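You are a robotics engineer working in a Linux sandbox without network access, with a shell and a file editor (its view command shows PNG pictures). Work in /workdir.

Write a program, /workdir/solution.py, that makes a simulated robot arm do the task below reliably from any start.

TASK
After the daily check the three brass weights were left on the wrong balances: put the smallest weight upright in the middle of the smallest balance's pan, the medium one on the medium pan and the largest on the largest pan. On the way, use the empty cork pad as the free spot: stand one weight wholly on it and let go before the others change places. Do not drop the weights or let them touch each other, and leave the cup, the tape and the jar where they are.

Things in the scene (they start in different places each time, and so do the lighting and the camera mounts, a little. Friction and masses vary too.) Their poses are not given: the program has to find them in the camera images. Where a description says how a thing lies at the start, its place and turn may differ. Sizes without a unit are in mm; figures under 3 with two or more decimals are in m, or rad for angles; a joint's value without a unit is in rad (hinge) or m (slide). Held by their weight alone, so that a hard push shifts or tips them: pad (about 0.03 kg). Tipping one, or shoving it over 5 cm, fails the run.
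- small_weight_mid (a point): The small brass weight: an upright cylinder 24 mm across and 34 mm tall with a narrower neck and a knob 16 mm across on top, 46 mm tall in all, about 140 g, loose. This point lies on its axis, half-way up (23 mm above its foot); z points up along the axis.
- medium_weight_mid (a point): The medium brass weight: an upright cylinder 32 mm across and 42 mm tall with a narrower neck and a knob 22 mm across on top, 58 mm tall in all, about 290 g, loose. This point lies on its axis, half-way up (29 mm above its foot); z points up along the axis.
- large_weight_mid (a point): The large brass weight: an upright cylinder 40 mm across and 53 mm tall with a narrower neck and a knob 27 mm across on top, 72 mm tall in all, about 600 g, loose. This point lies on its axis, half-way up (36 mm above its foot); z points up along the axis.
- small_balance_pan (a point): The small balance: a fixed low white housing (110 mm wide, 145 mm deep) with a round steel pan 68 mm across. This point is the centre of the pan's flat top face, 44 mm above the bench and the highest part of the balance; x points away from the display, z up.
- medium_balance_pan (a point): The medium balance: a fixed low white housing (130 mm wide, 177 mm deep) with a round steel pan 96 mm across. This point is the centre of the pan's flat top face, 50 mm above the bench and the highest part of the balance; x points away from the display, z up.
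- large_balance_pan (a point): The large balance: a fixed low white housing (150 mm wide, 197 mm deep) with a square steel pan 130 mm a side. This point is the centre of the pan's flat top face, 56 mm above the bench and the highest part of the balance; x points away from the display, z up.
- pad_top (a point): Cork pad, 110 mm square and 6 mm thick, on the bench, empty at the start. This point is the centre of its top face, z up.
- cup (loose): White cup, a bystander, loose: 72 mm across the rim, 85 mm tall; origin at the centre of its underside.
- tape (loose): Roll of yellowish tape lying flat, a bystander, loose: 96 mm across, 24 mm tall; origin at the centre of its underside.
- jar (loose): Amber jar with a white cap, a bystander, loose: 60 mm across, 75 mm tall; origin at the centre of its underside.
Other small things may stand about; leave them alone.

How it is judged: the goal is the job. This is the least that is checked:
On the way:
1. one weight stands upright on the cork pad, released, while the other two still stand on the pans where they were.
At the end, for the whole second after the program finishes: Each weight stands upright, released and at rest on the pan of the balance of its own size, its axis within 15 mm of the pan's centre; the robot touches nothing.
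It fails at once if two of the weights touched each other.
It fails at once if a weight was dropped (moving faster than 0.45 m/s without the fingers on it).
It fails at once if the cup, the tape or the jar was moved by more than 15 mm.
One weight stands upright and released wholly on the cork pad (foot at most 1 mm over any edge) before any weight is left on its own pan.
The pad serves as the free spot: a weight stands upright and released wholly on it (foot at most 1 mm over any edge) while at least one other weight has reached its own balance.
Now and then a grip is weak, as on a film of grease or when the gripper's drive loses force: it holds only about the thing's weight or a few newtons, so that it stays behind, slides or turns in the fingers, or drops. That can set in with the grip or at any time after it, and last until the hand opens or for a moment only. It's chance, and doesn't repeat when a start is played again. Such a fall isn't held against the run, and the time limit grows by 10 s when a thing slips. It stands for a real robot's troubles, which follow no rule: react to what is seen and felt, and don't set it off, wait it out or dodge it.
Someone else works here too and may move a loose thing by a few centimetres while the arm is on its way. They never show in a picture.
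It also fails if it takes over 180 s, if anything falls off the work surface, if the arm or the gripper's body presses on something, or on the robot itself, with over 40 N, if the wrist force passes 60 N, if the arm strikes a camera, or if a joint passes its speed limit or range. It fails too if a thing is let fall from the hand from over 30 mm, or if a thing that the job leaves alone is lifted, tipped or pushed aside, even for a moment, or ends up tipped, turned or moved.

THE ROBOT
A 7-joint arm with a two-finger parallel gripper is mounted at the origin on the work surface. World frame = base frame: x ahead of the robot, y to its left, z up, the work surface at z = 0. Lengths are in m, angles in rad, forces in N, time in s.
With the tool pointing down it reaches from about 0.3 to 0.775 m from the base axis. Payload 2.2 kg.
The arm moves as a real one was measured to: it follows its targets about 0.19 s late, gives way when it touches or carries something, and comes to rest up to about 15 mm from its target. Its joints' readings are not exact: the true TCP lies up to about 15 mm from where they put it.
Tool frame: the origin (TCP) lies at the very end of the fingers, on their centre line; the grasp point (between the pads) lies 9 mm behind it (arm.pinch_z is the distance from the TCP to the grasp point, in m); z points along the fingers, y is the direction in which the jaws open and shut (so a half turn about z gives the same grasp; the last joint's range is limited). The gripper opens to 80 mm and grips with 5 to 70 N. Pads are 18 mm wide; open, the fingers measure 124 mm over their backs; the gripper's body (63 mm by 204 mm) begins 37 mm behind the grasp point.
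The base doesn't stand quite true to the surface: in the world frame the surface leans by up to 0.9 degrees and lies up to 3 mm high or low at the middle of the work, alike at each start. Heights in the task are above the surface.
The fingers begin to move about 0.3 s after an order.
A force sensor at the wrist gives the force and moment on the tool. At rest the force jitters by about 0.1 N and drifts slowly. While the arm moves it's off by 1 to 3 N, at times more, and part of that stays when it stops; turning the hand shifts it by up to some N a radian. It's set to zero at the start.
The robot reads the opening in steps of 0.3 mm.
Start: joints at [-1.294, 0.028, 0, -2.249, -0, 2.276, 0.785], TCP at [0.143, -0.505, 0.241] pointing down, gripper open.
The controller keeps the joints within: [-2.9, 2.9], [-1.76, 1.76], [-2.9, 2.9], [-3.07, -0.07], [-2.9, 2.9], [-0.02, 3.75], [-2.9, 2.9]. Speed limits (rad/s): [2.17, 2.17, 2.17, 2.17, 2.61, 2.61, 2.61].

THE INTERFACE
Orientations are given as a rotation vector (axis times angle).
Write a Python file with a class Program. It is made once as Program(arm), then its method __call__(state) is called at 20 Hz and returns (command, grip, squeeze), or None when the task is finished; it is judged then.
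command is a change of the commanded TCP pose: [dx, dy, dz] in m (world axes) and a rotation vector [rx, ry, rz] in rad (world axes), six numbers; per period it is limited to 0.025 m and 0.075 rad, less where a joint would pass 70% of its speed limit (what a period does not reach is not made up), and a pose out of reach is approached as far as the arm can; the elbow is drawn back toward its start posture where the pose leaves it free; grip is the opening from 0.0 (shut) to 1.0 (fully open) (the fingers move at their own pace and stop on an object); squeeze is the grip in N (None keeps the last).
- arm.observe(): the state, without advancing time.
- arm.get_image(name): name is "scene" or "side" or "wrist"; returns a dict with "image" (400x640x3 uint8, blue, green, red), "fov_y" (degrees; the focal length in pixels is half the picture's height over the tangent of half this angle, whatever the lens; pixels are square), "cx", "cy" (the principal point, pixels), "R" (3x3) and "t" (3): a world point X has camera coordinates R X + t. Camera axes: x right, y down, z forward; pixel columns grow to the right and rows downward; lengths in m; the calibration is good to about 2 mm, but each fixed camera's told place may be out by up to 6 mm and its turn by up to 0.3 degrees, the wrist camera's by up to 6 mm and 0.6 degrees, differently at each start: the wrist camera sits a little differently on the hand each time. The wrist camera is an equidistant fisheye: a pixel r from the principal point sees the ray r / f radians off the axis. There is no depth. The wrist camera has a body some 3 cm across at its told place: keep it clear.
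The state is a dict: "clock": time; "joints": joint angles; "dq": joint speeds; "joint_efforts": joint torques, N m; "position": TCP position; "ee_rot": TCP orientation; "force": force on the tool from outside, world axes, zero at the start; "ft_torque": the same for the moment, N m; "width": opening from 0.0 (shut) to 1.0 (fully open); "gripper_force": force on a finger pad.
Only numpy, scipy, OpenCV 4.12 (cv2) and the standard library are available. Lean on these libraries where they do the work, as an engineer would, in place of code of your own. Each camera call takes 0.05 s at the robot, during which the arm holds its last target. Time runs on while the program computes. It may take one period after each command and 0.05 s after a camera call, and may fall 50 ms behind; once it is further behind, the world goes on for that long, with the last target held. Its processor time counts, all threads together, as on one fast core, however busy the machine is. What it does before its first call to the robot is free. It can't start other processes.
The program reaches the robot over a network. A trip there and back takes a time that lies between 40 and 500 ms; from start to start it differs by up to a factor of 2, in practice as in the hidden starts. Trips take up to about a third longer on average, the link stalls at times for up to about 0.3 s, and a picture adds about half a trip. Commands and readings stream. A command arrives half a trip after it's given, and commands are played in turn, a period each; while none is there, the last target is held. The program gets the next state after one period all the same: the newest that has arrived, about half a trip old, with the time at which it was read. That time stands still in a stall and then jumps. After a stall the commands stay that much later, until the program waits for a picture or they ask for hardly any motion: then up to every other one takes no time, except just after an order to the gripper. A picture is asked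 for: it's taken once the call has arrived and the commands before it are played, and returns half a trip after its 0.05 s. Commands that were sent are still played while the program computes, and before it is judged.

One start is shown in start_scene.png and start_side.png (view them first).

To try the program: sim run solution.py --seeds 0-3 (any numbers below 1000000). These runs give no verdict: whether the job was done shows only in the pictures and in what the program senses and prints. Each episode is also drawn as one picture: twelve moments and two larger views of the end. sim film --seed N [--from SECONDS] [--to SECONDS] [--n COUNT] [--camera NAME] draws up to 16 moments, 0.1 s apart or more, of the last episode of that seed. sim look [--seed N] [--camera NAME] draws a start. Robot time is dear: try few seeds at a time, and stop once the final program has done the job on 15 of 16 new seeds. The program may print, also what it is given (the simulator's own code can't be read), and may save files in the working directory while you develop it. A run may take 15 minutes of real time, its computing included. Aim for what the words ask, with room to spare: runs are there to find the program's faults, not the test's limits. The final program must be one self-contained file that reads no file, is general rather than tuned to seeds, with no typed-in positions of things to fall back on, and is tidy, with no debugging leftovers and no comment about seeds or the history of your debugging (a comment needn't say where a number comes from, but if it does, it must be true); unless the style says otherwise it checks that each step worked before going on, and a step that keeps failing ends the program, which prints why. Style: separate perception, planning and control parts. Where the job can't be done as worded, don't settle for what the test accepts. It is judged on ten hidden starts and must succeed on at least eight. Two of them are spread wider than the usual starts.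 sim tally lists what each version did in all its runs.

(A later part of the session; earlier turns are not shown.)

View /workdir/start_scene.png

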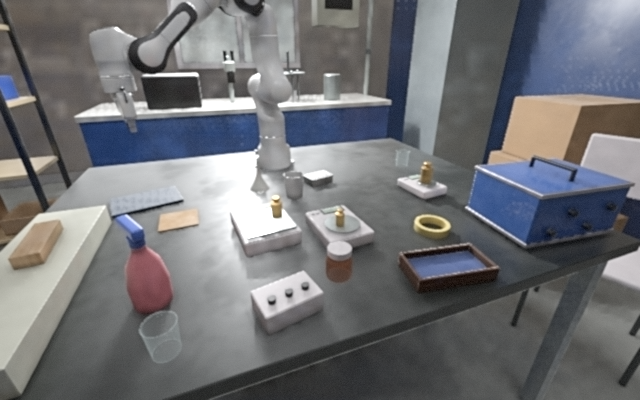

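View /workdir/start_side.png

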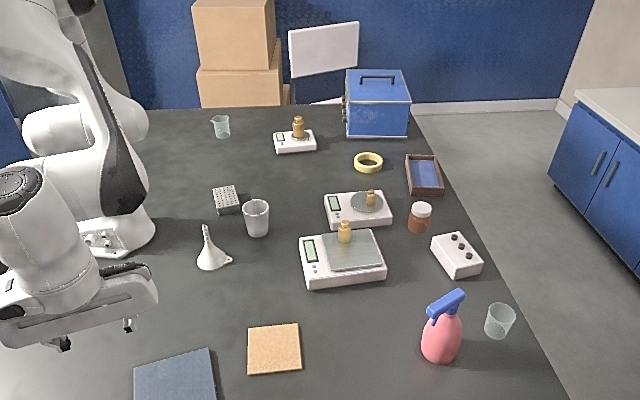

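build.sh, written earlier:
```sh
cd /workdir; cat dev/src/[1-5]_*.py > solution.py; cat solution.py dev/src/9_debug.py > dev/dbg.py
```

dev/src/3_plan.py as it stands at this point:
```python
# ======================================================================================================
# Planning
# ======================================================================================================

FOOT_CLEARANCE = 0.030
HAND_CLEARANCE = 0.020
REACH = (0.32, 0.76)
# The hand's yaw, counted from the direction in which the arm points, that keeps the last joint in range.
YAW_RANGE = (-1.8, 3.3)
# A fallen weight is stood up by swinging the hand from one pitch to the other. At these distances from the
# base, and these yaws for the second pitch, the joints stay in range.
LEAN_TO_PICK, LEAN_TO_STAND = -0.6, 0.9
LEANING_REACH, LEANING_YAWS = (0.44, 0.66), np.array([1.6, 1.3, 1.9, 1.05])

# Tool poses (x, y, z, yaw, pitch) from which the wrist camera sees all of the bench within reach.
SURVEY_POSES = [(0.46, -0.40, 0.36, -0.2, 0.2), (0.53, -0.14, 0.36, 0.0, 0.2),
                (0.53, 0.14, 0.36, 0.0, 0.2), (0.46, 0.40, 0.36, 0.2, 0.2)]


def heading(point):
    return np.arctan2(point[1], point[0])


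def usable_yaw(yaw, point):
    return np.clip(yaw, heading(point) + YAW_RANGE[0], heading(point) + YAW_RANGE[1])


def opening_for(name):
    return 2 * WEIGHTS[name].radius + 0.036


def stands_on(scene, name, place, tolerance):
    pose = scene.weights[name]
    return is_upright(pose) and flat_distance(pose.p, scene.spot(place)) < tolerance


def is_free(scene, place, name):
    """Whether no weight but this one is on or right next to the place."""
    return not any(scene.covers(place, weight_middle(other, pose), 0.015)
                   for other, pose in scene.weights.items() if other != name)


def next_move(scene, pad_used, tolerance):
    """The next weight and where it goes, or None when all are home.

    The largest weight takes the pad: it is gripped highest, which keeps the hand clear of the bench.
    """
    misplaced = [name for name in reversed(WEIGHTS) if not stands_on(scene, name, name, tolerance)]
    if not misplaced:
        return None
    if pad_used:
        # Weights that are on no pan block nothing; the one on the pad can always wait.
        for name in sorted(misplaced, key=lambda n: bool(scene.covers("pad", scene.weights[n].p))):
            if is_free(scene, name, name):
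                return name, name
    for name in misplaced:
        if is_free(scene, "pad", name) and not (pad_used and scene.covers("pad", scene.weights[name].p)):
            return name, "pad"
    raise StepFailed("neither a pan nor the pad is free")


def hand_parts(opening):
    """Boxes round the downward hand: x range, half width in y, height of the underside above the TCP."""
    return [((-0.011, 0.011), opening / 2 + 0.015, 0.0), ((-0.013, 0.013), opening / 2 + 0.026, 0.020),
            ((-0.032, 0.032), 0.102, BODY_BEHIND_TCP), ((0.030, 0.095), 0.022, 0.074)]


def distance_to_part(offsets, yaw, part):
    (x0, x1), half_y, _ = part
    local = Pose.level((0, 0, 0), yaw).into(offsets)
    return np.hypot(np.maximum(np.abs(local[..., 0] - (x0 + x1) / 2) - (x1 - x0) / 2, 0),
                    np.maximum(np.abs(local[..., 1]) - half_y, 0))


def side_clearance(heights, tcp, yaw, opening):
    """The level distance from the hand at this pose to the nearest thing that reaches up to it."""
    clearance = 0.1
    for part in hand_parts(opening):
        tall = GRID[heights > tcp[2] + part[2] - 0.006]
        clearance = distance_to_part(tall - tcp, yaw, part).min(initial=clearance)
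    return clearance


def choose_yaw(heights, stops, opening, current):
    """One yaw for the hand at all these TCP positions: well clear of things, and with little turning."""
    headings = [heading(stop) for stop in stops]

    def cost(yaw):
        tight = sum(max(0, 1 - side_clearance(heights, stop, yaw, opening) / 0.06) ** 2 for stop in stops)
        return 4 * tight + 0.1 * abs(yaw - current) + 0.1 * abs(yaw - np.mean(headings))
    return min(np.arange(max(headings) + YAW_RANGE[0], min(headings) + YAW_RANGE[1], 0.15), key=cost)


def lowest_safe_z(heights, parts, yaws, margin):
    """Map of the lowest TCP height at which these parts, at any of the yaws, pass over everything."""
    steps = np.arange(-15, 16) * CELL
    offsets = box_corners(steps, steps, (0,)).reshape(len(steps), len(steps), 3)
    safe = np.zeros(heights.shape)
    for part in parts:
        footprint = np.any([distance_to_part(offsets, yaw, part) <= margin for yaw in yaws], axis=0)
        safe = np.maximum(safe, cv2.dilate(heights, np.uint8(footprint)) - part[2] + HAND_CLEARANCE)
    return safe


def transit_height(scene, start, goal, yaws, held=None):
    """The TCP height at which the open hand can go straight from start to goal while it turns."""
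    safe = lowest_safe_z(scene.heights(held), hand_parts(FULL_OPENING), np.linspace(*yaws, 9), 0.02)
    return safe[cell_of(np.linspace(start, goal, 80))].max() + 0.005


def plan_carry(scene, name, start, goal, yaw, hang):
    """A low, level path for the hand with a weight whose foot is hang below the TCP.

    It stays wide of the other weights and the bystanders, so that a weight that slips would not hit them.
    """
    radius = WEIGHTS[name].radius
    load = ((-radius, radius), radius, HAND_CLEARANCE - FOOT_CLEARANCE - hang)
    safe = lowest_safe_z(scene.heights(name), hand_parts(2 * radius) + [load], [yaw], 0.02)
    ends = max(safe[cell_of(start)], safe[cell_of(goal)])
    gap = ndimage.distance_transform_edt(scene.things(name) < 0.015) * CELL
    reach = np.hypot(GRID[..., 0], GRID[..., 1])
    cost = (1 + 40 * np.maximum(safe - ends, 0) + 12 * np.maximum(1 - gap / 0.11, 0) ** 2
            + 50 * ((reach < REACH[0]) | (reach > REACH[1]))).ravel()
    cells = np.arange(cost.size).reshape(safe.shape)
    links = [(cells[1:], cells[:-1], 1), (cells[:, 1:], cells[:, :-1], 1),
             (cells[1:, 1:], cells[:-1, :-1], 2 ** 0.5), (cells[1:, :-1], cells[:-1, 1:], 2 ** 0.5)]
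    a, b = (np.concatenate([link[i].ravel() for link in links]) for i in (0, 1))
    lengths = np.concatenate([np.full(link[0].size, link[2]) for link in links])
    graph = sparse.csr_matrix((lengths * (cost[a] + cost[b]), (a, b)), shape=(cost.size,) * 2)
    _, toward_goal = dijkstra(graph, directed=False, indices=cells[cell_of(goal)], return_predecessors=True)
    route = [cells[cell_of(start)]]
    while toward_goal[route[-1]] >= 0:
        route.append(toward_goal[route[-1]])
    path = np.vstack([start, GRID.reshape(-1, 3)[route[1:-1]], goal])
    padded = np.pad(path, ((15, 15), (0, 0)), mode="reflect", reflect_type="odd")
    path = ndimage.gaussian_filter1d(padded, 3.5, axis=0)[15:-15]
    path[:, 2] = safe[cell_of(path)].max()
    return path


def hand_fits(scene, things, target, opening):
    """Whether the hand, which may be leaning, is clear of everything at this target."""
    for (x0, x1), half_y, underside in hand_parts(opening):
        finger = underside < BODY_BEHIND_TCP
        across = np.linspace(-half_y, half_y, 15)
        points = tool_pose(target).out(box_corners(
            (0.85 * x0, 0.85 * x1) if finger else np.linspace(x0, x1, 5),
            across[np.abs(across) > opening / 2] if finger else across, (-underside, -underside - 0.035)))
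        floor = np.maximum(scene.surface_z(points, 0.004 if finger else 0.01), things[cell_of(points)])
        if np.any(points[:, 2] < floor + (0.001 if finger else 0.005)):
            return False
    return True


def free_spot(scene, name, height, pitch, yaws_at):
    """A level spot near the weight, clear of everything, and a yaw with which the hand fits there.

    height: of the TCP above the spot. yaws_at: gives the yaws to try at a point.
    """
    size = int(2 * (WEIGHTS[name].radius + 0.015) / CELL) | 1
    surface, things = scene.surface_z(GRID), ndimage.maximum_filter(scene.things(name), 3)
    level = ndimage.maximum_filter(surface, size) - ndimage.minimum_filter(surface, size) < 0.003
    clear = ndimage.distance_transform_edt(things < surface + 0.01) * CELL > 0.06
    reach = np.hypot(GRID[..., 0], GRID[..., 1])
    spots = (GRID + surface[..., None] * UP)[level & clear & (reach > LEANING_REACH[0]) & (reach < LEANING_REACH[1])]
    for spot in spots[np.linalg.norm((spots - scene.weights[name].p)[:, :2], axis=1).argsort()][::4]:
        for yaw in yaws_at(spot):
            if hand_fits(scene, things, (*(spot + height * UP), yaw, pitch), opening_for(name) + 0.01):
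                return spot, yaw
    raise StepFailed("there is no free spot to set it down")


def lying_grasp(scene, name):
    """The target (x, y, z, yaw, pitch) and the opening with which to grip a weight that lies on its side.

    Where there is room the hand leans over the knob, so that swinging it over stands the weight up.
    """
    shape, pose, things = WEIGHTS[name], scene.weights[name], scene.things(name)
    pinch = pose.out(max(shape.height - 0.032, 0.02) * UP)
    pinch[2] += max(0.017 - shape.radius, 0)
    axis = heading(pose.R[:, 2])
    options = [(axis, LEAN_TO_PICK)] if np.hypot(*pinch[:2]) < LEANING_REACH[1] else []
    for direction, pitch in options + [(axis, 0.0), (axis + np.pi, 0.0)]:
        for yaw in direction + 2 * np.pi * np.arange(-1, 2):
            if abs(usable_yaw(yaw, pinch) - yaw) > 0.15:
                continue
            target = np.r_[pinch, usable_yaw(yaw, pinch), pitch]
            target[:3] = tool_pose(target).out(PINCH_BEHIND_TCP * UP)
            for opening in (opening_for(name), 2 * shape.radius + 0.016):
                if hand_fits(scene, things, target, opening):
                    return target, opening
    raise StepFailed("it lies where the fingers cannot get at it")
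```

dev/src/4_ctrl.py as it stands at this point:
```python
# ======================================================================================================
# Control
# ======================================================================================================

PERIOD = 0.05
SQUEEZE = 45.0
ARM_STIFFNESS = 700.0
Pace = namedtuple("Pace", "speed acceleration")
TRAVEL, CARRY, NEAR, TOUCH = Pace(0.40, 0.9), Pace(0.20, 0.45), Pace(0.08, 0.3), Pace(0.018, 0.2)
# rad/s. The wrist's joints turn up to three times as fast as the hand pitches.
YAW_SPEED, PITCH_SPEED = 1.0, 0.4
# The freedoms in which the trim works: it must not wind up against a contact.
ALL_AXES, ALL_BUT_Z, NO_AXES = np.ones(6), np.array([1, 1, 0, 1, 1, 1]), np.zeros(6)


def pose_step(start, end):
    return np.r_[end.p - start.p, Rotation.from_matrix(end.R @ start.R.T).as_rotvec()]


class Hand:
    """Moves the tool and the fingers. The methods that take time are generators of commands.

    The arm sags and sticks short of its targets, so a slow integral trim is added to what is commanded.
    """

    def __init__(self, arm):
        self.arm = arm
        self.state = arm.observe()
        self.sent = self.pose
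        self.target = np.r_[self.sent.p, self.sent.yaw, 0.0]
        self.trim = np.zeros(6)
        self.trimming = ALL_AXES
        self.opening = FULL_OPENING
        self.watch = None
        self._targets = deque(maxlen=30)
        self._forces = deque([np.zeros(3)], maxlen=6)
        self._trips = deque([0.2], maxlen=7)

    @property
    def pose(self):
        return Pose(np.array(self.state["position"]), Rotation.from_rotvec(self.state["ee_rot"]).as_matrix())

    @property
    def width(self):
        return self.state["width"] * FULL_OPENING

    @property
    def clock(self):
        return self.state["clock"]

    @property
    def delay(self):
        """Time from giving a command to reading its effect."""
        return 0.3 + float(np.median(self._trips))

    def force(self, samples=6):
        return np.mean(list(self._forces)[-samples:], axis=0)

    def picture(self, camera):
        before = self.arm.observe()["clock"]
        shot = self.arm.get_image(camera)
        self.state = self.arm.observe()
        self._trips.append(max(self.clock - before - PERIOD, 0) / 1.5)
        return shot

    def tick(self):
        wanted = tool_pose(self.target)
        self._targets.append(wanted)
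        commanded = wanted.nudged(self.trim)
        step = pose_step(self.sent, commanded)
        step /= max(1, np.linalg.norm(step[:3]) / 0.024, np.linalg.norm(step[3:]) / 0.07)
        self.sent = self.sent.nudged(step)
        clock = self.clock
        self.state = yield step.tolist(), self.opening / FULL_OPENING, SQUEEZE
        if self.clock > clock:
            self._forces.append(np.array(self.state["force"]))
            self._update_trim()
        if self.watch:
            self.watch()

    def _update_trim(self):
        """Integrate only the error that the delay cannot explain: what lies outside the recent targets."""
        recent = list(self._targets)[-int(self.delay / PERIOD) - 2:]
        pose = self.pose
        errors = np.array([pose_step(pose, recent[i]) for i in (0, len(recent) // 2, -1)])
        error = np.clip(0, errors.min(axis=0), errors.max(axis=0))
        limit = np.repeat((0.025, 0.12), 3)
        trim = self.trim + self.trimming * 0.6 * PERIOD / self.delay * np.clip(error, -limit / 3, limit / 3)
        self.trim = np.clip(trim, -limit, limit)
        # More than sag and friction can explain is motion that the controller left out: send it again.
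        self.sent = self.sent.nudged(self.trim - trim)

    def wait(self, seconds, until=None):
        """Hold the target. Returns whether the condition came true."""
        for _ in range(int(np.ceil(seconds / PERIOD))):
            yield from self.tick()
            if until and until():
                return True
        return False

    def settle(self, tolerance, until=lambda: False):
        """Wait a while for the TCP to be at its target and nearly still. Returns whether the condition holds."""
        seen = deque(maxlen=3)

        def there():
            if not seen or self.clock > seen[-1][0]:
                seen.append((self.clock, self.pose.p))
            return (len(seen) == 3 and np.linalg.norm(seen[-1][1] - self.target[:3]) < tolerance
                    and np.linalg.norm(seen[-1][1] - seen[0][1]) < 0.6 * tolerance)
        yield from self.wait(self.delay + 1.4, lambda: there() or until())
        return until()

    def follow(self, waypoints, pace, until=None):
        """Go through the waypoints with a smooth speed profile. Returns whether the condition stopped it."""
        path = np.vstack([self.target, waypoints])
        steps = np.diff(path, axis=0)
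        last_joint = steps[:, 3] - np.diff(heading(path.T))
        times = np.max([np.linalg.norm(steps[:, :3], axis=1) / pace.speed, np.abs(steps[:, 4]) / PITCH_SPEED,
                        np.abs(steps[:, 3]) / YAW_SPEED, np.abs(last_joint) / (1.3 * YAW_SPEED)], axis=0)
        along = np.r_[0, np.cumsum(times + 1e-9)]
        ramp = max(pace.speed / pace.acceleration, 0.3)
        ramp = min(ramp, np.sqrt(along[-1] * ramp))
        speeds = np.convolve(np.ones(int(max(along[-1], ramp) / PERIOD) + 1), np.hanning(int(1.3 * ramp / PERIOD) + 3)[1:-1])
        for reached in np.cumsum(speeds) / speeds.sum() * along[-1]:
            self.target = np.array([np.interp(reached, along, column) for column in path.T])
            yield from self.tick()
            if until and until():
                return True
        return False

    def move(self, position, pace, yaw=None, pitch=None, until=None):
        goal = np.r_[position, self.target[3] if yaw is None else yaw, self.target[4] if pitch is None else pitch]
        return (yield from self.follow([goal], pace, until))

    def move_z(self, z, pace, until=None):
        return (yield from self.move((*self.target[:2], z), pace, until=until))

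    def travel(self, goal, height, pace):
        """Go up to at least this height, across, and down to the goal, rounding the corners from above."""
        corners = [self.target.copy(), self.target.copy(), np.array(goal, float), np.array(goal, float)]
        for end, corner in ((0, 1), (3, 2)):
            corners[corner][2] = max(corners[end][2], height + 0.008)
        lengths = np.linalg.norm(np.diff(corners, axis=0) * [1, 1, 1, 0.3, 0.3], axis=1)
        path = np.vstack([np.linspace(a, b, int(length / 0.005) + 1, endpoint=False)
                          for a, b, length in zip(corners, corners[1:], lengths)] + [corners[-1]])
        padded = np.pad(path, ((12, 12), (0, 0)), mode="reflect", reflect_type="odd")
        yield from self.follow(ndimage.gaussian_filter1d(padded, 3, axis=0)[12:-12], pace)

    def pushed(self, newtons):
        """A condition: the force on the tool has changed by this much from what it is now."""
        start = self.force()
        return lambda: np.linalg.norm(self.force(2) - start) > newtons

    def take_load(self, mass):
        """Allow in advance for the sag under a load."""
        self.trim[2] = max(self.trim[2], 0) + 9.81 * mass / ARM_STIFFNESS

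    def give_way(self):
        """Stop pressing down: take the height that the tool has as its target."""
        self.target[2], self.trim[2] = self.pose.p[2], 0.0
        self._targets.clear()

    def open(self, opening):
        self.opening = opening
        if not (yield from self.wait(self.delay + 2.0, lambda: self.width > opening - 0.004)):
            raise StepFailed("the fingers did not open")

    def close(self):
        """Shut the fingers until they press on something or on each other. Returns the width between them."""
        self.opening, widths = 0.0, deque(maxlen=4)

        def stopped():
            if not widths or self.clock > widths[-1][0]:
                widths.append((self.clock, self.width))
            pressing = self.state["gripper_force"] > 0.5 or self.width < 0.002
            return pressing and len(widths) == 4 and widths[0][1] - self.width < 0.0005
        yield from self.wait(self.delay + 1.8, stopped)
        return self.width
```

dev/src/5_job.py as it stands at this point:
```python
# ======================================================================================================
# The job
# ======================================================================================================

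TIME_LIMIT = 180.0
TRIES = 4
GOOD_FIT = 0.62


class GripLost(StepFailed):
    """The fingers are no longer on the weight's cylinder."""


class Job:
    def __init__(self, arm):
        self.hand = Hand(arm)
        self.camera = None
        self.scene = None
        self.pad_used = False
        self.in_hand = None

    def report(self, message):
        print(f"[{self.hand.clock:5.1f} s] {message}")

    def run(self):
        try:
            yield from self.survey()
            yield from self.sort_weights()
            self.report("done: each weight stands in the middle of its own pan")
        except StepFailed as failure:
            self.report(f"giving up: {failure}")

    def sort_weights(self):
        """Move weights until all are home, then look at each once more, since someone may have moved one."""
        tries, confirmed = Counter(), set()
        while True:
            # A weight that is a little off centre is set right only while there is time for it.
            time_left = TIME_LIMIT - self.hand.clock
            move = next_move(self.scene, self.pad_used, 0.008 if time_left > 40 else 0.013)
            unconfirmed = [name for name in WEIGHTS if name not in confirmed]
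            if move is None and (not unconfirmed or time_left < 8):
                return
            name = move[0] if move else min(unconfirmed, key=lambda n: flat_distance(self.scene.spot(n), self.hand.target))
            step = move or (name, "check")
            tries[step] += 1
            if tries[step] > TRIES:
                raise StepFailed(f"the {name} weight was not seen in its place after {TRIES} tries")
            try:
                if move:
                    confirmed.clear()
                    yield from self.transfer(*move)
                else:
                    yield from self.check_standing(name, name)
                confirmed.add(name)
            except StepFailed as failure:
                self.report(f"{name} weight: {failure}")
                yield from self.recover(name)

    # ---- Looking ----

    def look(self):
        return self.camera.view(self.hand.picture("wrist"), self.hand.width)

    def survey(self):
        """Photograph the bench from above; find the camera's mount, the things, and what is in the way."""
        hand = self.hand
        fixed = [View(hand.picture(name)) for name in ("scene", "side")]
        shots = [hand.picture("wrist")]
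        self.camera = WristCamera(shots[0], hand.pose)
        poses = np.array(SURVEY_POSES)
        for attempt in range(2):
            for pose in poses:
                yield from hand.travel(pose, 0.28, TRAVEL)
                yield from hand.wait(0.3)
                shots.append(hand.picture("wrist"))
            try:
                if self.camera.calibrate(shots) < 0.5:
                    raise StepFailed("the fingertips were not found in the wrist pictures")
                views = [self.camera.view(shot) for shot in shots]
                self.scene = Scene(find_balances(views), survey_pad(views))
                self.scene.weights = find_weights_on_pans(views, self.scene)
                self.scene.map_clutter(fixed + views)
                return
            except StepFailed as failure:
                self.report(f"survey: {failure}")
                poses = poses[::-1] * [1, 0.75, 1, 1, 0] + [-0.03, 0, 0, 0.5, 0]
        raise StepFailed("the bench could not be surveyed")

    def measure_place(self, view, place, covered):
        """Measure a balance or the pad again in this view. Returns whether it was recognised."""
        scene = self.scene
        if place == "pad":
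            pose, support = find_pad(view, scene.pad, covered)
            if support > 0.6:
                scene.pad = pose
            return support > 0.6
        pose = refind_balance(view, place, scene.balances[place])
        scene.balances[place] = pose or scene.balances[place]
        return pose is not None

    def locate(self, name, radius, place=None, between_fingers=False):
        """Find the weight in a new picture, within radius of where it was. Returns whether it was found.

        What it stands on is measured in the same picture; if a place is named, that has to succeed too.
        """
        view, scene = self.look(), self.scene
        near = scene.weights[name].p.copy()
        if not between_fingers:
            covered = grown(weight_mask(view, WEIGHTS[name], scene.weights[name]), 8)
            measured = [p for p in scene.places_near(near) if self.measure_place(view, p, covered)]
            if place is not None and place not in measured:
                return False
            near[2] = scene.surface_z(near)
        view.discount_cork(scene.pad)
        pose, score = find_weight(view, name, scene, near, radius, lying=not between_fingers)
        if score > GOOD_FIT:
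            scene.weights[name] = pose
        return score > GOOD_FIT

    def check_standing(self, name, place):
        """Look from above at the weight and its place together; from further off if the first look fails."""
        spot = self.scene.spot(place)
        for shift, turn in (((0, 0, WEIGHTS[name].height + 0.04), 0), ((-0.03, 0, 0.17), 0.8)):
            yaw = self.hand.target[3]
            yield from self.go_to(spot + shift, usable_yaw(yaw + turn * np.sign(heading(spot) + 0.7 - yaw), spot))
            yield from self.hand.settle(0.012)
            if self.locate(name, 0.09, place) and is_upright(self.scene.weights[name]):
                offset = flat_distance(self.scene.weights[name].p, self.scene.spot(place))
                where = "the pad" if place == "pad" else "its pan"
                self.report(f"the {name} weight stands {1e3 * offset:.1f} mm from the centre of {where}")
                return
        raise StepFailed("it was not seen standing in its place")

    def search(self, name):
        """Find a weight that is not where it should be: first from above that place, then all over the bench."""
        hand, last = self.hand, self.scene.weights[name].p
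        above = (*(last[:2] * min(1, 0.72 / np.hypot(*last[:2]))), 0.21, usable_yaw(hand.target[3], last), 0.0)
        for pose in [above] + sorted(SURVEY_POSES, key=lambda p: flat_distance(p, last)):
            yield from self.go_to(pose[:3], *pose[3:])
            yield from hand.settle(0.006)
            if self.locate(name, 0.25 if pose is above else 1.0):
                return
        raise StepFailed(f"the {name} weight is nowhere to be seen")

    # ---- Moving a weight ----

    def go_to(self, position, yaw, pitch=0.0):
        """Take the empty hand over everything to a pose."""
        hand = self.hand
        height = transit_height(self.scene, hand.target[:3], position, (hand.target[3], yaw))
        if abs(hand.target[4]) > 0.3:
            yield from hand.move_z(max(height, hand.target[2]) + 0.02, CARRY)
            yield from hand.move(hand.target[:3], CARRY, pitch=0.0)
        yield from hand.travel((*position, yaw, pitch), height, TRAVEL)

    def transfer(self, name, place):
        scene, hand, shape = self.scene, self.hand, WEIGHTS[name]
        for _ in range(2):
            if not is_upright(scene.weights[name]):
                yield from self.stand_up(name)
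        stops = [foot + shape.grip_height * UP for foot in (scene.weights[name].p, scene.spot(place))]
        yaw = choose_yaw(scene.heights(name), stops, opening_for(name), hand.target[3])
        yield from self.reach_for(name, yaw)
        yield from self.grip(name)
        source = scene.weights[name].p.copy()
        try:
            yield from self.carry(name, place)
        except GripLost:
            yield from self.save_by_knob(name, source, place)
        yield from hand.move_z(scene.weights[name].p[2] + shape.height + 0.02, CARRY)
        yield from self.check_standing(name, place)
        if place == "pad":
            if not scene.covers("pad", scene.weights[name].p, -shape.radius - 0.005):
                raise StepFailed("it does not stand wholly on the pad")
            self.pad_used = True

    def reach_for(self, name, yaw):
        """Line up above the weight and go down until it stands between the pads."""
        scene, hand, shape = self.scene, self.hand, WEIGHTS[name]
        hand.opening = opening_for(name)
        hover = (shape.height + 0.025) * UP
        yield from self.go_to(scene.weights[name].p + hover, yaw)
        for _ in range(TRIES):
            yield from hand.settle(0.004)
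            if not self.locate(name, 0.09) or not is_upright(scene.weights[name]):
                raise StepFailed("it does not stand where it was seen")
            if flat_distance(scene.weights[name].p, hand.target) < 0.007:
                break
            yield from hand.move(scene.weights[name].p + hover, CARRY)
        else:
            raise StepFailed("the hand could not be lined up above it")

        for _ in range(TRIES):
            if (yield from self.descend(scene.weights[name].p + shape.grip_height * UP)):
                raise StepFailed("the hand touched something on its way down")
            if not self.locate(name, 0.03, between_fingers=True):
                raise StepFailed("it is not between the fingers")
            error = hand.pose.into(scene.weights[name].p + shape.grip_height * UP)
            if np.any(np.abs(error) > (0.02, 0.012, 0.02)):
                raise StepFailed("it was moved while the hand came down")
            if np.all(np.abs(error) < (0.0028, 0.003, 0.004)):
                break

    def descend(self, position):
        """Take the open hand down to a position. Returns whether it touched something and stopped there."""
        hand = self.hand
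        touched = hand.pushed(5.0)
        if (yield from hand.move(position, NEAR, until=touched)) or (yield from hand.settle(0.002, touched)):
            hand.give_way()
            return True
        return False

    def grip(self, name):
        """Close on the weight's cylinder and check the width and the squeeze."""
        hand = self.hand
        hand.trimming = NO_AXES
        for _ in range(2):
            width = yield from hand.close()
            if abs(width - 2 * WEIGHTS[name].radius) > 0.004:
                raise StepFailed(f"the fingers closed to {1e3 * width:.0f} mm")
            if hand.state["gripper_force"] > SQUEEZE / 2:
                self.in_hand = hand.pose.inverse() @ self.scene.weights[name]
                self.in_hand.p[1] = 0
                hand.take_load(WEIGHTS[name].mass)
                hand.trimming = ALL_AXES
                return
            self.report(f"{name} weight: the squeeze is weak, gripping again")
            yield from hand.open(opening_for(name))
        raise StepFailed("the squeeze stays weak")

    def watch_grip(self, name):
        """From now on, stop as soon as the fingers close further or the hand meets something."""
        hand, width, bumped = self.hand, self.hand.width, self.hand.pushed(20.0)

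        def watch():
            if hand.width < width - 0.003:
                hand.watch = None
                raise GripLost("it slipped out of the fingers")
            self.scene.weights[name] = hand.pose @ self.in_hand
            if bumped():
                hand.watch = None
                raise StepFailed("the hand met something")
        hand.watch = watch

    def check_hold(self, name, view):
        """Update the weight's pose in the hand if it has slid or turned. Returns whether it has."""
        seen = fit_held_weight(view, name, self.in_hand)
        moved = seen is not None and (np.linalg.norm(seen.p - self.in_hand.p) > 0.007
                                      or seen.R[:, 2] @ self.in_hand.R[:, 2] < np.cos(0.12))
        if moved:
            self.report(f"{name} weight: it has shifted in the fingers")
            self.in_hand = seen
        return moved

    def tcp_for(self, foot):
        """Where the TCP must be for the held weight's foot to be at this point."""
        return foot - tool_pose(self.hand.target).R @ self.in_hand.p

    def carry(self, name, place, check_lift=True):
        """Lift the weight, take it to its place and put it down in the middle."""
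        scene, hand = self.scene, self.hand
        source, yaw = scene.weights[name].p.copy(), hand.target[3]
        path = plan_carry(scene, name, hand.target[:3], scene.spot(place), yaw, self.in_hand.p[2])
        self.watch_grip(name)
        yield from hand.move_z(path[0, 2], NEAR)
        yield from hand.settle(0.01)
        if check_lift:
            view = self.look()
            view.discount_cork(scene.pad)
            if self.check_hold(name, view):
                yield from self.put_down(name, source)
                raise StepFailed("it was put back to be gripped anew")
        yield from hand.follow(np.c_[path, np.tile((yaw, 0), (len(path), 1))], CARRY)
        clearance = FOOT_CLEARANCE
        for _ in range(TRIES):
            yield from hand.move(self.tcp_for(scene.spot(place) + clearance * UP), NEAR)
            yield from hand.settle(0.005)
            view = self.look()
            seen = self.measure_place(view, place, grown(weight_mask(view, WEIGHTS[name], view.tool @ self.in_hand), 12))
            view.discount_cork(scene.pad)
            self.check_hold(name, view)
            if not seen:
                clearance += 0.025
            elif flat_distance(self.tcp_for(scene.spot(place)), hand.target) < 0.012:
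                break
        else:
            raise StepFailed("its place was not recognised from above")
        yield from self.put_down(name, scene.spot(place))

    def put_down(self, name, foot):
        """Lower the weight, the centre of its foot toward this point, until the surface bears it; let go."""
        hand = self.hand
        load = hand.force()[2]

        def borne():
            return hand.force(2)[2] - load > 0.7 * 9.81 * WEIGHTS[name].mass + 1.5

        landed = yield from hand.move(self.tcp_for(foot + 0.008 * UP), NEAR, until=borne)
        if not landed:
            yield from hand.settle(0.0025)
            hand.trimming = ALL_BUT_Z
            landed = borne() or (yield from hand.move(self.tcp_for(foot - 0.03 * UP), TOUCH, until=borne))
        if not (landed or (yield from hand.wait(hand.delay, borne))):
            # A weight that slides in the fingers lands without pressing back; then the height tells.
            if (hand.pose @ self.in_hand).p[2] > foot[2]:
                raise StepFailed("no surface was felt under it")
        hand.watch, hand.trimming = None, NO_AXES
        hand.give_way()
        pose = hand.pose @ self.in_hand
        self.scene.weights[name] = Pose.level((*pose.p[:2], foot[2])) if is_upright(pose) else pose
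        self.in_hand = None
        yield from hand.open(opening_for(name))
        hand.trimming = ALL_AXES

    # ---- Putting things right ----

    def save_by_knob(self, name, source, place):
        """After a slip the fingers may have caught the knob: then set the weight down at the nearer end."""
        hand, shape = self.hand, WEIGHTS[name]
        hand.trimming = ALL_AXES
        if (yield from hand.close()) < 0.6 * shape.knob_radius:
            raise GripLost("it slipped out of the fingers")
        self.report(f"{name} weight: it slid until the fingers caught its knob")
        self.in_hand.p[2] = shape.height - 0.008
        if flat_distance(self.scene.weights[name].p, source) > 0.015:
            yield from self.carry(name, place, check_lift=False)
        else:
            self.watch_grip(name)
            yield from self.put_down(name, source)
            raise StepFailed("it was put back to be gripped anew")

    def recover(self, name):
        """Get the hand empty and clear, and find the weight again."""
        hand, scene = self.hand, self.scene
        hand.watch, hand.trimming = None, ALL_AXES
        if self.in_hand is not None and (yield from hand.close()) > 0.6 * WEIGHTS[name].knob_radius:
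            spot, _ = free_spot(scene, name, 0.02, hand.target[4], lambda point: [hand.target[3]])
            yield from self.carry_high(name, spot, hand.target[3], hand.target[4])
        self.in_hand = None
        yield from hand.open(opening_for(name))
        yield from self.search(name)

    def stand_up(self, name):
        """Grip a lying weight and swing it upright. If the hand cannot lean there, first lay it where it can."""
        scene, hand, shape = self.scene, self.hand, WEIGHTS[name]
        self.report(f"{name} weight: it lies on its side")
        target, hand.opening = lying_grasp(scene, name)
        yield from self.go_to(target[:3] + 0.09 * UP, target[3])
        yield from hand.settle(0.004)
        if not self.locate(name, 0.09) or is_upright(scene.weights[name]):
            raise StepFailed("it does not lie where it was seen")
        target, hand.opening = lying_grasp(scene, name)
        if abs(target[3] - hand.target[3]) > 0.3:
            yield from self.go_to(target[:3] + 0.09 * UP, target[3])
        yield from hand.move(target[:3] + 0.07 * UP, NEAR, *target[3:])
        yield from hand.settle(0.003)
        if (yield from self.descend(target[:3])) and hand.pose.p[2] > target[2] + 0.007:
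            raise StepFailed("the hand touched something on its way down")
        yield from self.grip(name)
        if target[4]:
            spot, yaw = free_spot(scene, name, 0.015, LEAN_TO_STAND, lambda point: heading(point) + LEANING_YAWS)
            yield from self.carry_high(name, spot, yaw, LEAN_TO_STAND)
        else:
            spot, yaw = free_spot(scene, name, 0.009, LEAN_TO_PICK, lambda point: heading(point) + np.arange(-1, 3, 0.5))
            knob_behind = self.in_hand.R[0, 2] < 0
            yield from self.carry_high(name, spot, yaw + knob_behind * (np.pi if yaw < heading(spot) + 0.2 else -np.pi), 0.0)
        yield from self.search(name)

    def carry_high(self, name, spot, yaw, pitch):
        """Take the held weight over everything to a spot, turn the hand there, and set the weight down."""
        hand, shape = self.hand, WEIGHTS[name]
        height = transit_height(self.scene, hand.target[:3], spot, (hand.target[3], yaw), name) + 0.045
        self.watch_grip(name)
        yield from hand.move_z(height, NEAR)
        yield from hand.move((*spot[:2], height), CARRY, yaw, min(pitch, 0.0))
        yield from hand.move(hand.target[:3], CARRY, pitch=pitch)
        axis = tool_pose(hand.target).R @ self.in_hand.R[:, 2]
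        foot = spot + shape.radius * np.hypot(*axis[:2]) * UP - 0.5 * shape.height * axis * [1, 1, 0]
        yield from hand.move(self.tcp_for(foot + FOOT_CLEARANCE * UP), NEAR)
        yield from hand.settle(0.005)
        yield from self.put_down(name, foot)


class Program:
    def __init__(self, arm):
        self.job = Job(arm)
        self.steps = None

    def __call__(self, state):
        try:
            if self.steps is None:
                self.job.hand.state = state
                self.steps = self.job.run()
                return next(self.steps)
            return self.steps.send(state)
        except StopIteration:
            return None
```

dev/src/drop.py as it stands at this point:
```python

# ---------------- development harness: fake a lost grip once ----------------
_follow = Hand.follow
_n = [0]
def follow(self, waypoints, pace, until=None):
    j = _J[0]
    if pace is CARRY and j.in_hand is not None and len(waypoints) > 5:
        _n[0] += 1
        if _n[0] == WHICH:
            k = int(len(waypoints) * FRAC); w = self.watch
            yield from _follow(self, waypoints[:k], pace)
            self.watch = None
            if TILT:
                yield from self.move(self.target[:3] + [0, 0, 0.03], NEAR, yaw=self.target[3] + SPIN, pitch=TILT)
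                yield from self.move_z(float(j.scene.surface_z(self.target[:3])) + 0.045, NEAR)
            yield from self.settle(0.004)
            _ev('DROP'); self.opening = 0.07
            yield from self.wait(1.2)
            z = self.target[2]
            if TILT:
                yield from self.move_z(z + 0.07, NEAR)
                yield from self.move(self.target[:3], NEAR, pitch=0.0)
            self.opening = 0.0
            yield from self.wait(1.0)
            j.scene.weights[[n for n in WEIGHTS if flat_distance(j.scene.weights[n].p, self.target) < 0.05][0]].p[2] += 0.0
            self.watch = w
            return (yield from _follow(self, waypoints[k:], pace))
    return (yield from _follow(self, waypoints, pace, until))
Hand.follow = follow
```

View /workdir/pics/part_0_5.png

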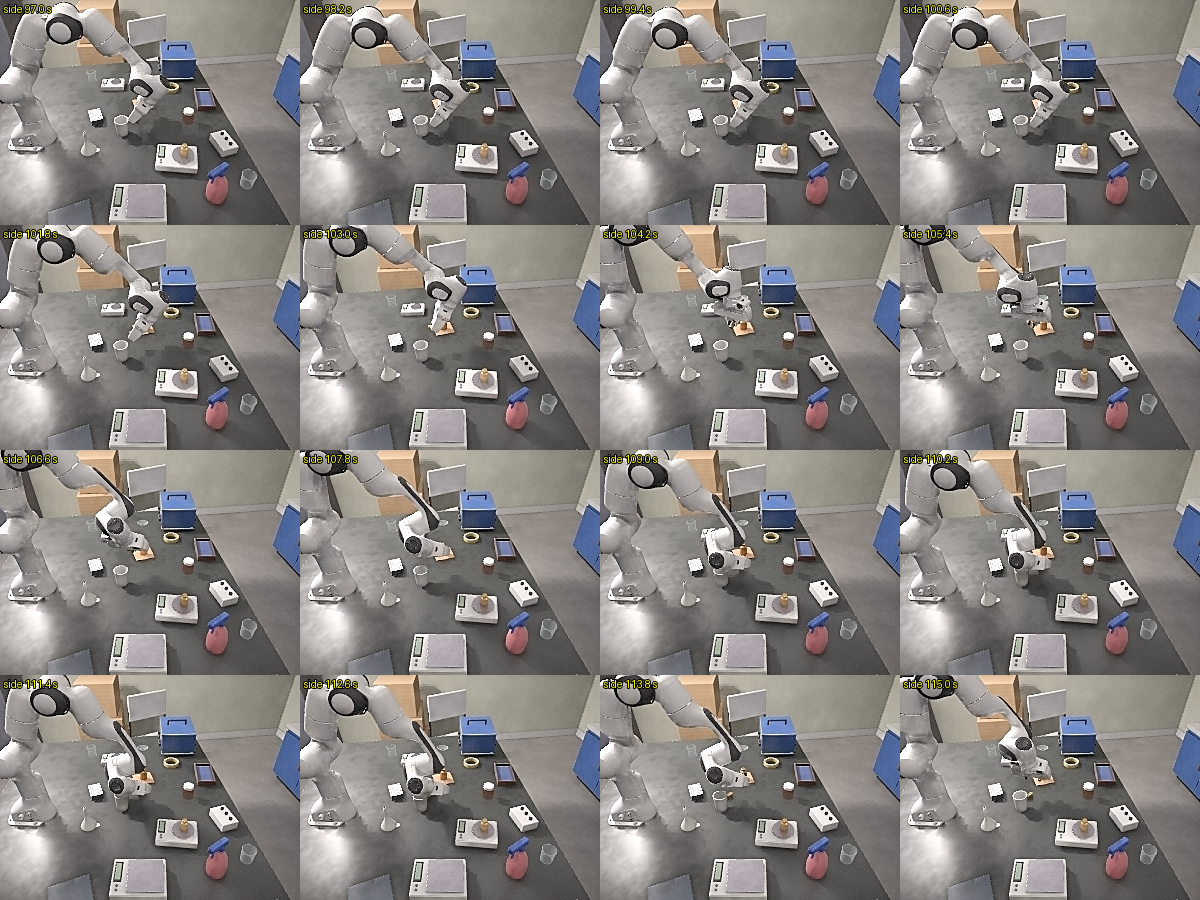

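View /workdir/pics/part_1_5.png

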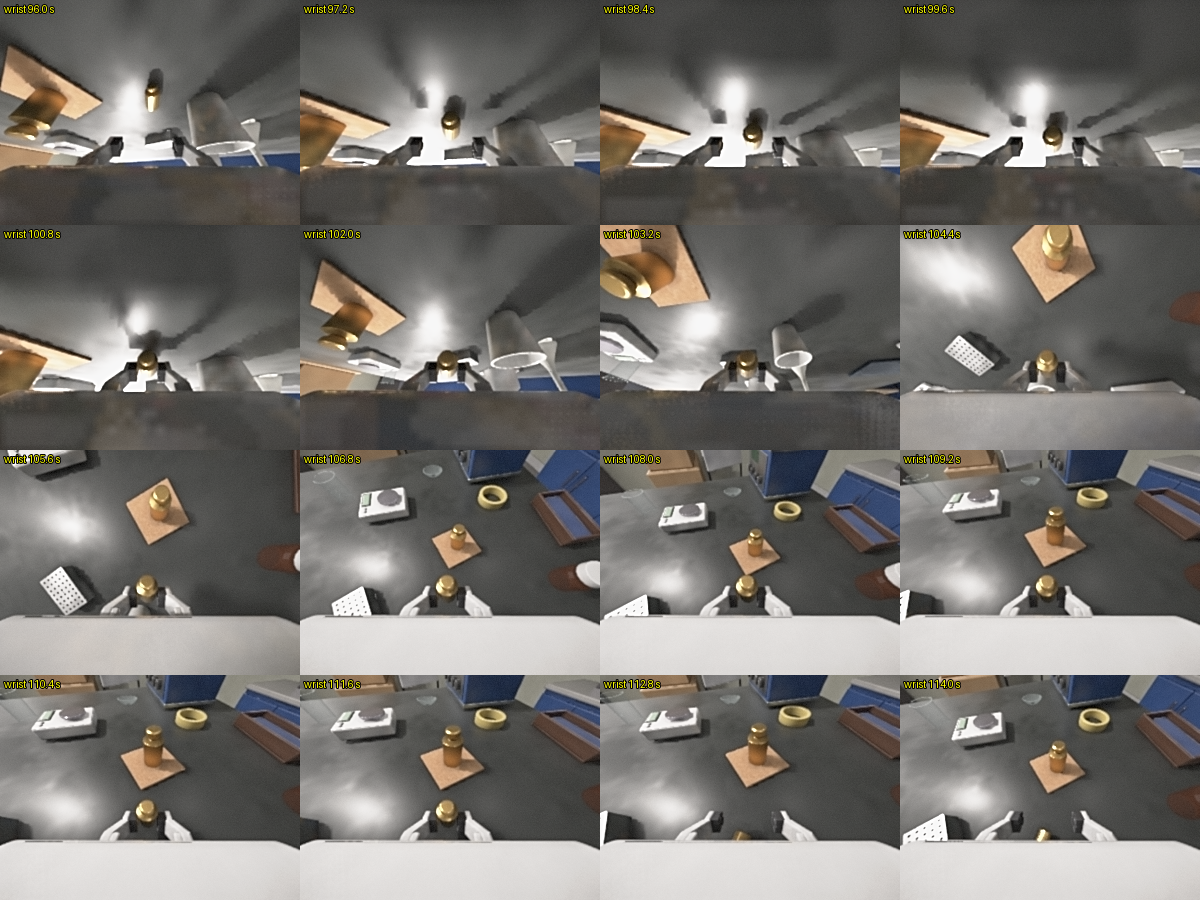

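```bash
cd /workdir; python3 - <<'E'
s=open('dev/src/3_plan.py').read()
a=s.index("def hand_parts");b=s.index("def side_clearance")
s=s[:a]+'''# A box in the tool frame; bottom and top are measured back from the TCP.
Part = namedtuple("Part", "x0 x1 half_y bottom top")


def hand_parts(opening):
    """Fingertips, fingers, gripper body, camera, flange and wrist."""
    return [Part(-0.009, 0.009, opening / 2 + 0.015, 0.0, 0.020),
            Part(-0.012, 0.012, opening / 2 + 0.024, 0.020, BODY_BEHIND_TCP),
            Part(-0.032, 0.032, 0.102, BODY_BEHIND_TCP, 0.12), Part(0.030, 0.095, 0.022, 0.074, 0.11),
            Part(-0.050, 0.050, 0.050, 0.12, 0.18), Part(-0.070, 0.070, 0.080, 0.18, 0.30)]


def distance_to_part(offsets, yaw, part):
    local = Pose.level((0, 0, 0), yaw).into(offsets)
    return np.hypot(np.maximum(np.maximum(part.x0 - local[..., 0], local[..., 0] - part.x1), 0),
                    np.maximum(np.abs(local[..., 1]) - part.half_y, 0))


'''+s[b:]
s=s.replace("part[2]","part.bottom").replace("load = ((-radius, radius), radius, HAND_CLEARANCE - FOOT_CLEARANCE - hang)","load = Part(-radius, radius, radius, HAND_CLEARANCE - FOOT_CLEARANCE - hang, 0.0)")
s=s.replace("np.array([1.6, 1.3, 1.9, 1.05])","np.array([1.7, 1.35, 2.05])")
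a=s.index("def hand_fits")
s=s[:a]+'''def hand_fits(scene, things, target, opening):
    """Whether the hand, which may be leaning, is clear of everything at this target."""
    def span(low, high, step):
        return np.linspace(low, high, int((high - low) / step) + 2)

    for part in hand_parts(opening):
        finger = part.bottom < BODY_BEHIND_TCP
        across = span(-part.half_y, part.half_y, 0.005 if finger else 0.018)
        points = tool_pose(target).out(box_corners(span(part.x0, part.x1, 0.03),
                                                   across[np.abs(across) > opening / 2] if finger else across,
                                                   -span(part.bottom, part.top, 0.03)))
        floor = np.maximum(scene.surface_z(points, 0.003 if finger else 0.008), things[cell_of(points)])
        if np.any(points[:, 2] < floor + (0.001 if finger else 0.004)):
            return False
    return True


def free_spot(scene, name, stances_at, reach=LEANING_REACH):
    """A level spot near the weight, off the balances and clear of everything, where the hand has room.

    stances_at(spot) gives alternatives, each a list of (TCP height, yaw, pitch) that must all fit.
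    Returns the spot, and the yaw and pitch of the chosen alternative's first stance.
    """
    size = int(2 * (WEIGHTS[name].radius + 0.015) / CELL) | 1
    surface, things = scene.surface_z(GRID), ndimage.maximum_filter(scene.things(name), 3)
    level = ndimage.maximum_filter(surface, size) - ndimage.minimum_filter(surface, size) < 0.003
    clear = ndimage.distance_transform_edt((things < 0.015) & (surface < 0.025)) * CELL > 0.045
    distance = np.hypot(GRID[..., 0], GRID[..., 1])
    spots = (GRID + surface[..., None] * UP)[level & clear & (distance > reach[0]) & (distance < reach[1])]
    for spot in spots[np.linalg.norm((spots - scene.weights[name].p)[:, :2], axis=1).argsort()][::4]:
        for stances in stances_at(spot):
            if all(hand_fits(scene, things, (*(spot + height * UP), yaw, pitch), opening_for(name) + 0.01)
                   for height, yaw, pitch in stances):
                return spot, *stances[0][1:]
    raise StepFailed("there is no free spot to set it down")


def yaws_toward(direction, point):
    """The usable yaws, at this point, that turn the tool's x axis in this direction or very nearly."""
    turns = direction + 2 * np.pi * np.arange(-2, 3)
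    return [usable_yaw(yaw, point) for yaw in turns if abs(usable_yaw(yaw, point) - yaw) < 0.1]


def spot_to_stand(scene, name):
    """Where a lying weight, gripped with the hand leaning over its knob, can be stood up."""
    return free_spot(scene, name, lambda spot: [[(0.012, heading(spot) + yaw, LEAN_TO_STAND)] for yaw in LEANING_YAWS])


def spot_to_lay(scene, name, axis_from_yaw):
    """Where and how to lay a lying weight so that the hand can then lean over its knob."""
    return free_spot(scene, name, lambda spot: [
        [(0.007, yaw, 0.0), (0.009, axis, LEAN_TO_PICK)]
        for axis in heading(spot) + np.arange(1.7, -1.5, -0.5) for yaw in yaws_toward(axis - axis_from_yaw, spot)])


def lying_grasp(scene, name):
    """How to grip a weight that lies on its side: target (x, y, z, yaw, pitch), opening, and width when gripped.

    Best is to lean over the knob, so that swinging the hand over stands the weight up. Failing that it is
    gripped from straight above: across, or end to end if it has rolled against something.
    """
    shape, pose, things = WEIGHTS[name], scene.weights[name], scene.things(name)
    lift = max(0.017 - shape.radius, 0) * UP
    side, middle = pose.out(max(shape.height - 0.032, 0.02) * UP) + lift, pose.out(shape.height / 2 * UP) + lift
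    axis, across = heading(pose.R[:, 2]), 2 * shape.radius
    options = [(side, axis, LEAN_TO_PICK, across)] if np.hypot(*side[:2]) < LEANING_REACH[1] else []
    options += [(side, axis + turn, 0.0, across) for turn in (0, np.pi)]
    options += [(middle + up * UP, axis + turn, 0.0, shape.height) for up in (0, 0.005) for turn in (np.pi / 2, -np.pi / 2)]
    for pinch, direction, pitch, width in options:
        for yaw in yaws_toward(direction, pinch):
            target = np.r_[pinch, yaw, pitch]
            target[:3] = tool_pose(target).out(PINCH_BEHIND_TCP * UP)
            for opening in np.minimum((width + 0.036, width + 0.02), FULL_OPENING):
                if hand_fits(scene, things, target, opening):
                    return target, opening, width
    raise StepFailed("it lies where the fingers cannot get at it")


'''
open('dev/src/3_plan.py','w').write(s)

s=open('dev/src/4_ctrl.py').read()
s=s.replace("ARM_STIFFNESS = 700.0\n","ARM_STIFFNESS = 700.0\nCONTACT_FORCE, BUMP_FORCE = 13.0, 22.0\n")
s=s.replace("        self._trips = deque([0.2], maxlen=7)\n","        self._trips = deque([0.2], maxlen=7)\n        self._last_bump = -np.inf\n")
s=s.replace('''            self._update_trim()
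        if self.watch:''','''            force = np.linalg.norm(self.force(2))
            if force < CONTACT_FORCE:
                self._update_trim()
            elif force > BUMP_FORCE and self.clock > self._last_bump + 2.0:
                self._last_bump = self.clock
                self.target[:2] = self.pose.p[:2]
                self.give_way()
                raise StepFailed("the hand met something")
        if self.watch:''')
open('dev/src/4_ctrl.py','w').write(s)

s=open('dev/src/5_job.py').read()
s=s.replace('''class Job:''','''class GripWeak(StepFailed):
    """The fingers are still on the weight, but their squeeze has fallen."""


class Job:''')
s=s.replace('''        for _ in range(2):
            if not is_upright(scene.weights[name]):
                yield from self.stand_up(name)
''','''        for _ in range(2):
            if not is_upright(scene.weights[name]):
                yield from self.stand_up(name)
        if not is_upright(scene.weights[name]):
            raise StepFailed("it could not be stood up")
''')
s=s.replace('''        yield from self.grip(name)
        source = scene.weights[name].p.copy()
        try:
            yield from self.carry(name, place)
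        except GripLost:
            yield from self.save_by_knob(name, source, place)
''','''        yield from self.grip(name, 2 * shape.radius)
        source = scene.weights[name].p.copy()
        try:
            yield from self.carry(name, place)
        except (GripLost, GripWeak) as trouble:
            self.report(f"{name} weight: {trouble}")
            if not (yield from self.set_down_at_once(name, source, place)):
                raise StepFailed("it has to be gripped anew")
''')
a=s.index("    def grip(");b=s.index("    def check_hold")
s=s[:a]+'''    def grip(self, name, expected_width):
        """Close on the weight and check the width and the squeeze."""
        hand, shape = self.hand, WEIGHTS[name]
        hand.trimming, opening = NO_AXES, hand.opening
        for _ in range(2):
            width = yield from hand.close()
            if abs(width - expected_width) > 0.004:
                raise StepFailed(f"the fingers closed to {1e3 * width:.0f} mm")
            if not hand.squeeze_is_weak():
                self.in_hand = hand.pose.inverse() @ self.scene.weights[name]
                self.in_hand.p[1] -= self.in_hand.out(shape.height / 2 * UP)[1]
                hand.take_load(shape.mass)
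                hand.trimming = ALL_AXES
                return
            self.report(f"{name} weight: the squeeze is weak, gripping again")
            yield from hand.open(opening)
        raise StepFailed("the squeeze stays weak")

    def watch_grip(self, name, squeeze):
        """From now on, stop as soon as the fingers close further or, if asked, their squeeze falls."""
        hand, width = self.hand, self.hand.width

        def watch():
            if hand.width < width - 0.003:
                hand.watch = None
                raise GripLost("it slipped in the fingers")
            self.scene.weights[name] = hand.pose @ self.in_hand
            if squeeze and hand.squeeze_is_weak():
                hand.watch = None
                raise GripWeak("the squeeze has become weak")
        hand.watch = watch

'''+s[b:]
s=s.replace('''    def carry(self, name, place, check_lift=True):''','''    def carry(self, name, place):''')
s=s.replace('''        self.watch_grip(name)
        yield from hand.move_z(path[0, 2], NEAR)
        yield from hand.settle(0.01)
        if check_lift:
            view = self.look()
            view.discount_cork(scene.pad)
            if self.check_hold(name, view):
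                yield from self.put_down(name, source)
                raise StepFailed("it was put back to be gripped anew")
''','''        self.watch_grip(name, squeeze=True)
        yield from hand.move_z(path[0, 2], NEAR)
        yield from hand.settle(0.01)
        view = self.look()
        view.discount_cork(scene.pad)
        if self.check_hold(name, view):
            raise GripWeak("it does not follow the hand")
''').replace("        source, yaw = scene.weights[name].p.copy(), hand.target[3]\n","        yaw = hand.target[3]\n")
a=s.index("        hand = self.hand\n        load =");b=s.index("        hand.watch, hand.trimming = None, NO_AXES")
s=s[:a]+'''        hand = self.hand
        self.watch_grip(name, squeeze=False)
        load = hand.force()[2]

        def borne():
            return hand.force(2)[2] - load > 0.7 * 9.81 * WEIGHTS[name].mass + 1.8

        landed = ((yield from hand.move(self.tcp_for(foot + 0.01 * UP), NEAR, until=borne))
                  or (yield from hand.settle(0.0025, borne)))
        hand.trimming = ALL_BUT_Z
        landed = (landed or (yield from hand.move(self.tcp_for(foot - 0.03 * UP), TOUCH, until=borne))
                  or (yield from hand.wait(hand.delay, borne)))
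        # A weight that slides in the fingers lands without pressing back; then only the height tells.
        height = (hand.pose @ self.in_hand).p[2] - foot[2]
        if height > (0.022 if landed else 0.0):
            hand.give_way()
            raise StepFailed("something stopped the hand above the surface" if landed else "no surface was felt")
'''+s[b:]
s=s.replace('''        yield from hand.open(opening_for(name))
        hand.trimming = ALL_AXES

    # ---- Putting''','''        yield from hand.open(min(hand.width + 0.036, FULL_OPENING))
        hand.trimming = ALL_AXES

    # ---- Putting''')
a=s.index("    def save_by_knob");b=s.index("class Program")
s=s[:a]+'''    def set_down_at_once(self, name, source, place):
        """The grip is failing: put the weight on the nearest level spot. Returns whether that is its place."""
        scene, hand, shape = self.scene, self.hand, WEIGHTS[name]
        hand.trimming = ALL_AXES
        if hand.width < 2 * shape.radius - 0.004:
            if (yield from hand.close()) < 0.6 * shape.knob_radius:
                raise StepFailed("it fell out of the fingers")
            # The fingers have caught the knob.
            self.in_hand.p[2] = shape.height - 0.008
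        here = hand.target[:3].copy()
        spots = [source, scene.spot(place)]
        if min(flat_distance(spot, here) for spot in spots) > 0.05:
            stance = (shape.grip_height, hand.target[3], 0.0)
            spots.append(free_spot(scene, name, lambda point: [[stance]], REACH)[0])
        nearest = np.argmin([flat_distance(spot, here) for spot in spots])
        if flat_distance(spots[nearest], here) > 0.02:
            self.watch_grip(name, squeeze=False)
            path = plan_carry(scene, name, here, spots[nearest], hand.target[3], self.in_hand.p[2])
            yield from hand.move_z(max(path[0, 2], here[2]), NEAR)
            yield from hand.follow(np.c_[path[:, :2], np.tile(hand.target[2:], (len(path), 1))], CARRY)
            yield from hand.settle(0.012)
        yield from self.put_down(name, spots[nearest])
        return nearest == 1

    def recover(self, name):
        """Get the hand empty and clear, and find the weight again."""
        hand = self.hand
        hand.watch, hand.trimming = None, ALL_AXES
        if self.in_hand is not None and (yield from hand.close()) > 0.6 * WEIGHTS[name].knob_radius:
            stance = (0.012, *hand.target[3:])
            try:
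                yield from self.carry_high(name, *free_spot(self.scene, name, lambda spot: [[stance]]))
            except GripLost:
                hand.trimming = ALL_AXES
        self.in_hand = None
        yield from hand.open(max(opening_for(name), hand.opening))
        yield from self.search(name)

    def stand_up(self, name):
        """Grip a lying weight and swing it upright. If the hand cannot lean there, first lay it where it can."""
        scene, hand = self.scene, self.hand
        self.report(f"{name} weight: it lies on its side")
        for _ in range(TRIES):
            target, hand.opening, width = lying_grasp(scene, name)
            yield from self.go_to(target[:3] + 0.085 * UP, target[3])
            yield from hand.settle(0.004)
            if not self.locate(name, 0.09) or is_upright(scene.weights[name]):
                raise StepFailed("it does not lie where it was seen")
            target, hand.opening, width = lying_grasp(scene, name)
            if abs(target[3] - hand.target[3]) < 0.3 and flat_distance(target, hand.target) < 0.02:
                break
        else:
            raise StepFailed("it does not lie still")
        yield from hand.move(target[:3] + 0.07 * UP, NEAR, *target[3:])
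        yield from hand.settle(0.003)
        if (yield from self.descend(target[:3])) and hand.pose.p[2] > target[2] + 0.007:
            raise StepFailed("the hand touched something on its way down")
        yield from self.grip(name, width)
        if target[4] == LEAN_TO_PICK:
            yield from self.carry_high(name, *spot_to_stand(scene, name))
        else:
            yield from self.carry_high(name, *spot_to_lay(scene, name, heading(scene.weights[name].R[:, 2]) - target[3]))
        yield from self.search(name)

    def carry_high(self, name, spot, yaw, pitch):
        """Take the held weight over everything to a spot, turn the hand there, and set the weight down."""
        hand, shape = self.hand, WEIGHTS[name]
        height = transit_height(self.scene, hand.target[:3], spot, (hand.target[3], yaw), name) + 0.045
        self.watch_grip(name, squeeze=False)
        yield from hand.move_z(height, CARRY)
        yield from hand.move((*spot[:2], height), CARRY, yaw, min(pitch, 0.0))
        yield from hand.move(hand.target[:3], CARRY, pitch=pitch)
        axis = tool_pose(hand.target).R @ self.in_hand.R[:, 2]
        foot = spot + shape.radius * np.hypot(*axis[:2]) * UP - 0.5 * shape.height * axis * [1, 1, 0]
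        yield from hand.settle(0.012)
        yield from self.put_down(name, foot)


'''+s[b:]
open('dev/src/5_job.py','w').write(s)
s=open('dev/src/4_ctrl.py').read()
s=s.replace('''    def picture(''','''    def squeeze_is_weak(self):
        return self.state["gripper_force"] < SQUEEZE / 2

    def picture(''')
open('dev/src/4_ctrl.py','w').write(s)
s=open('dev/src/drop.py').read()
s=s.replace("            j.scene.weights[[","            #[[")
open('dev/src/drop.py','w').write(s)
E
cat > dev/mk.sh <<'E'
cd /workdir; cat dev/dbg.py > dev/$1.py; echo "WHICH,FRAC,TILT,SPIN=$2" >> dev/$1.py; cat dev/src/drop.py >> dev/$1.py
E
sh dev/build.sh; sh dev/mk.sh dropA 2,0.5,0,0; sim run dev/dropA.py --seeds 5; sim run dev/dropA.py --seeds 1
```

```text
seed 5: ran (145.81 s, 5.97 s of it while the program computed)
  peaks (forces smoothed over 0.04 s; joint_speed as a share of its limit): {'wrist_N': 7.22, 'joint_speed': 0.51}
  printed:
    [ 27.5 s] the large weight stands 1.5 mm from the centre of the pad
    [ 42.5 s] small weight: the squeeze has become weak
    [ 42.5 s] small weight: it slipped in the fingers
    [ 64.2 s] the medium weight stands 2.8 mm from the centre of its pan
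    [ 64.2 s] small weight: it lies on its side
    [109.6 s] the small weight stands 2.1 mm from the centre of its pan
    [117.8 s] large weight: it slipped in the fingers
    [118.3 s] large weight: it fell out of the fingers
    [139.3 s] the large weight stands 2.3 mm from the centre of its pan
    [141.1 s] the medium weight stands 2.1 mm from the centre of its pan
    [144.2 s] the small weight stands 4.5 mm from the centre of its pan
    [144.2 s] done: each weight stands in the middle of its own pan
    tag 2729 delay 0.38 mount [-2.5 -0.5 -4.9]
seed 5 drawn, picture: /workdir/pics/film_14_5.png
1 run
seed 1: ran (76.14 s, 3.91 s of it while the program computed)
  peaks (forces smoothed over 0.04 s; joint_speed as a share of its limit): {'wrist_N': 7.3, 'joint_speed': 0.44}
  printed:
    [ 30.3 s] the large weight stands 0.9 mm from the centre of the pad
    [ 44.0 s] small weight: the squeeze has become weak
    [ 44.1 s] small weight: it slipped in the fingers
    [ 65.1 s] the medium weight stands 3.4 mm from the centre of its pan
    [ 65.1 s] small weight: it lies on its side
    [ 71.1 s] small weight: it lies where the fingers cannot get at it
    [ 73.0 s] small weight: it lies on its side
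    [ 73.0 s] small weight: it lies where the fingers cannot get at it
    [ 73.9 s] small weight: it lies on its side
    [ 73.9 s] small weight: it lies where the fingers cannot get at it
    [ 74.6 s] giving up: the small weight was not seen in its place after 4 tries
    tag 0920 delay 0.38 mount [ 3.6  5.  -0.9]
seed 1 drawn, picture: /workdir/pics/film_15_1.png
1 run
```

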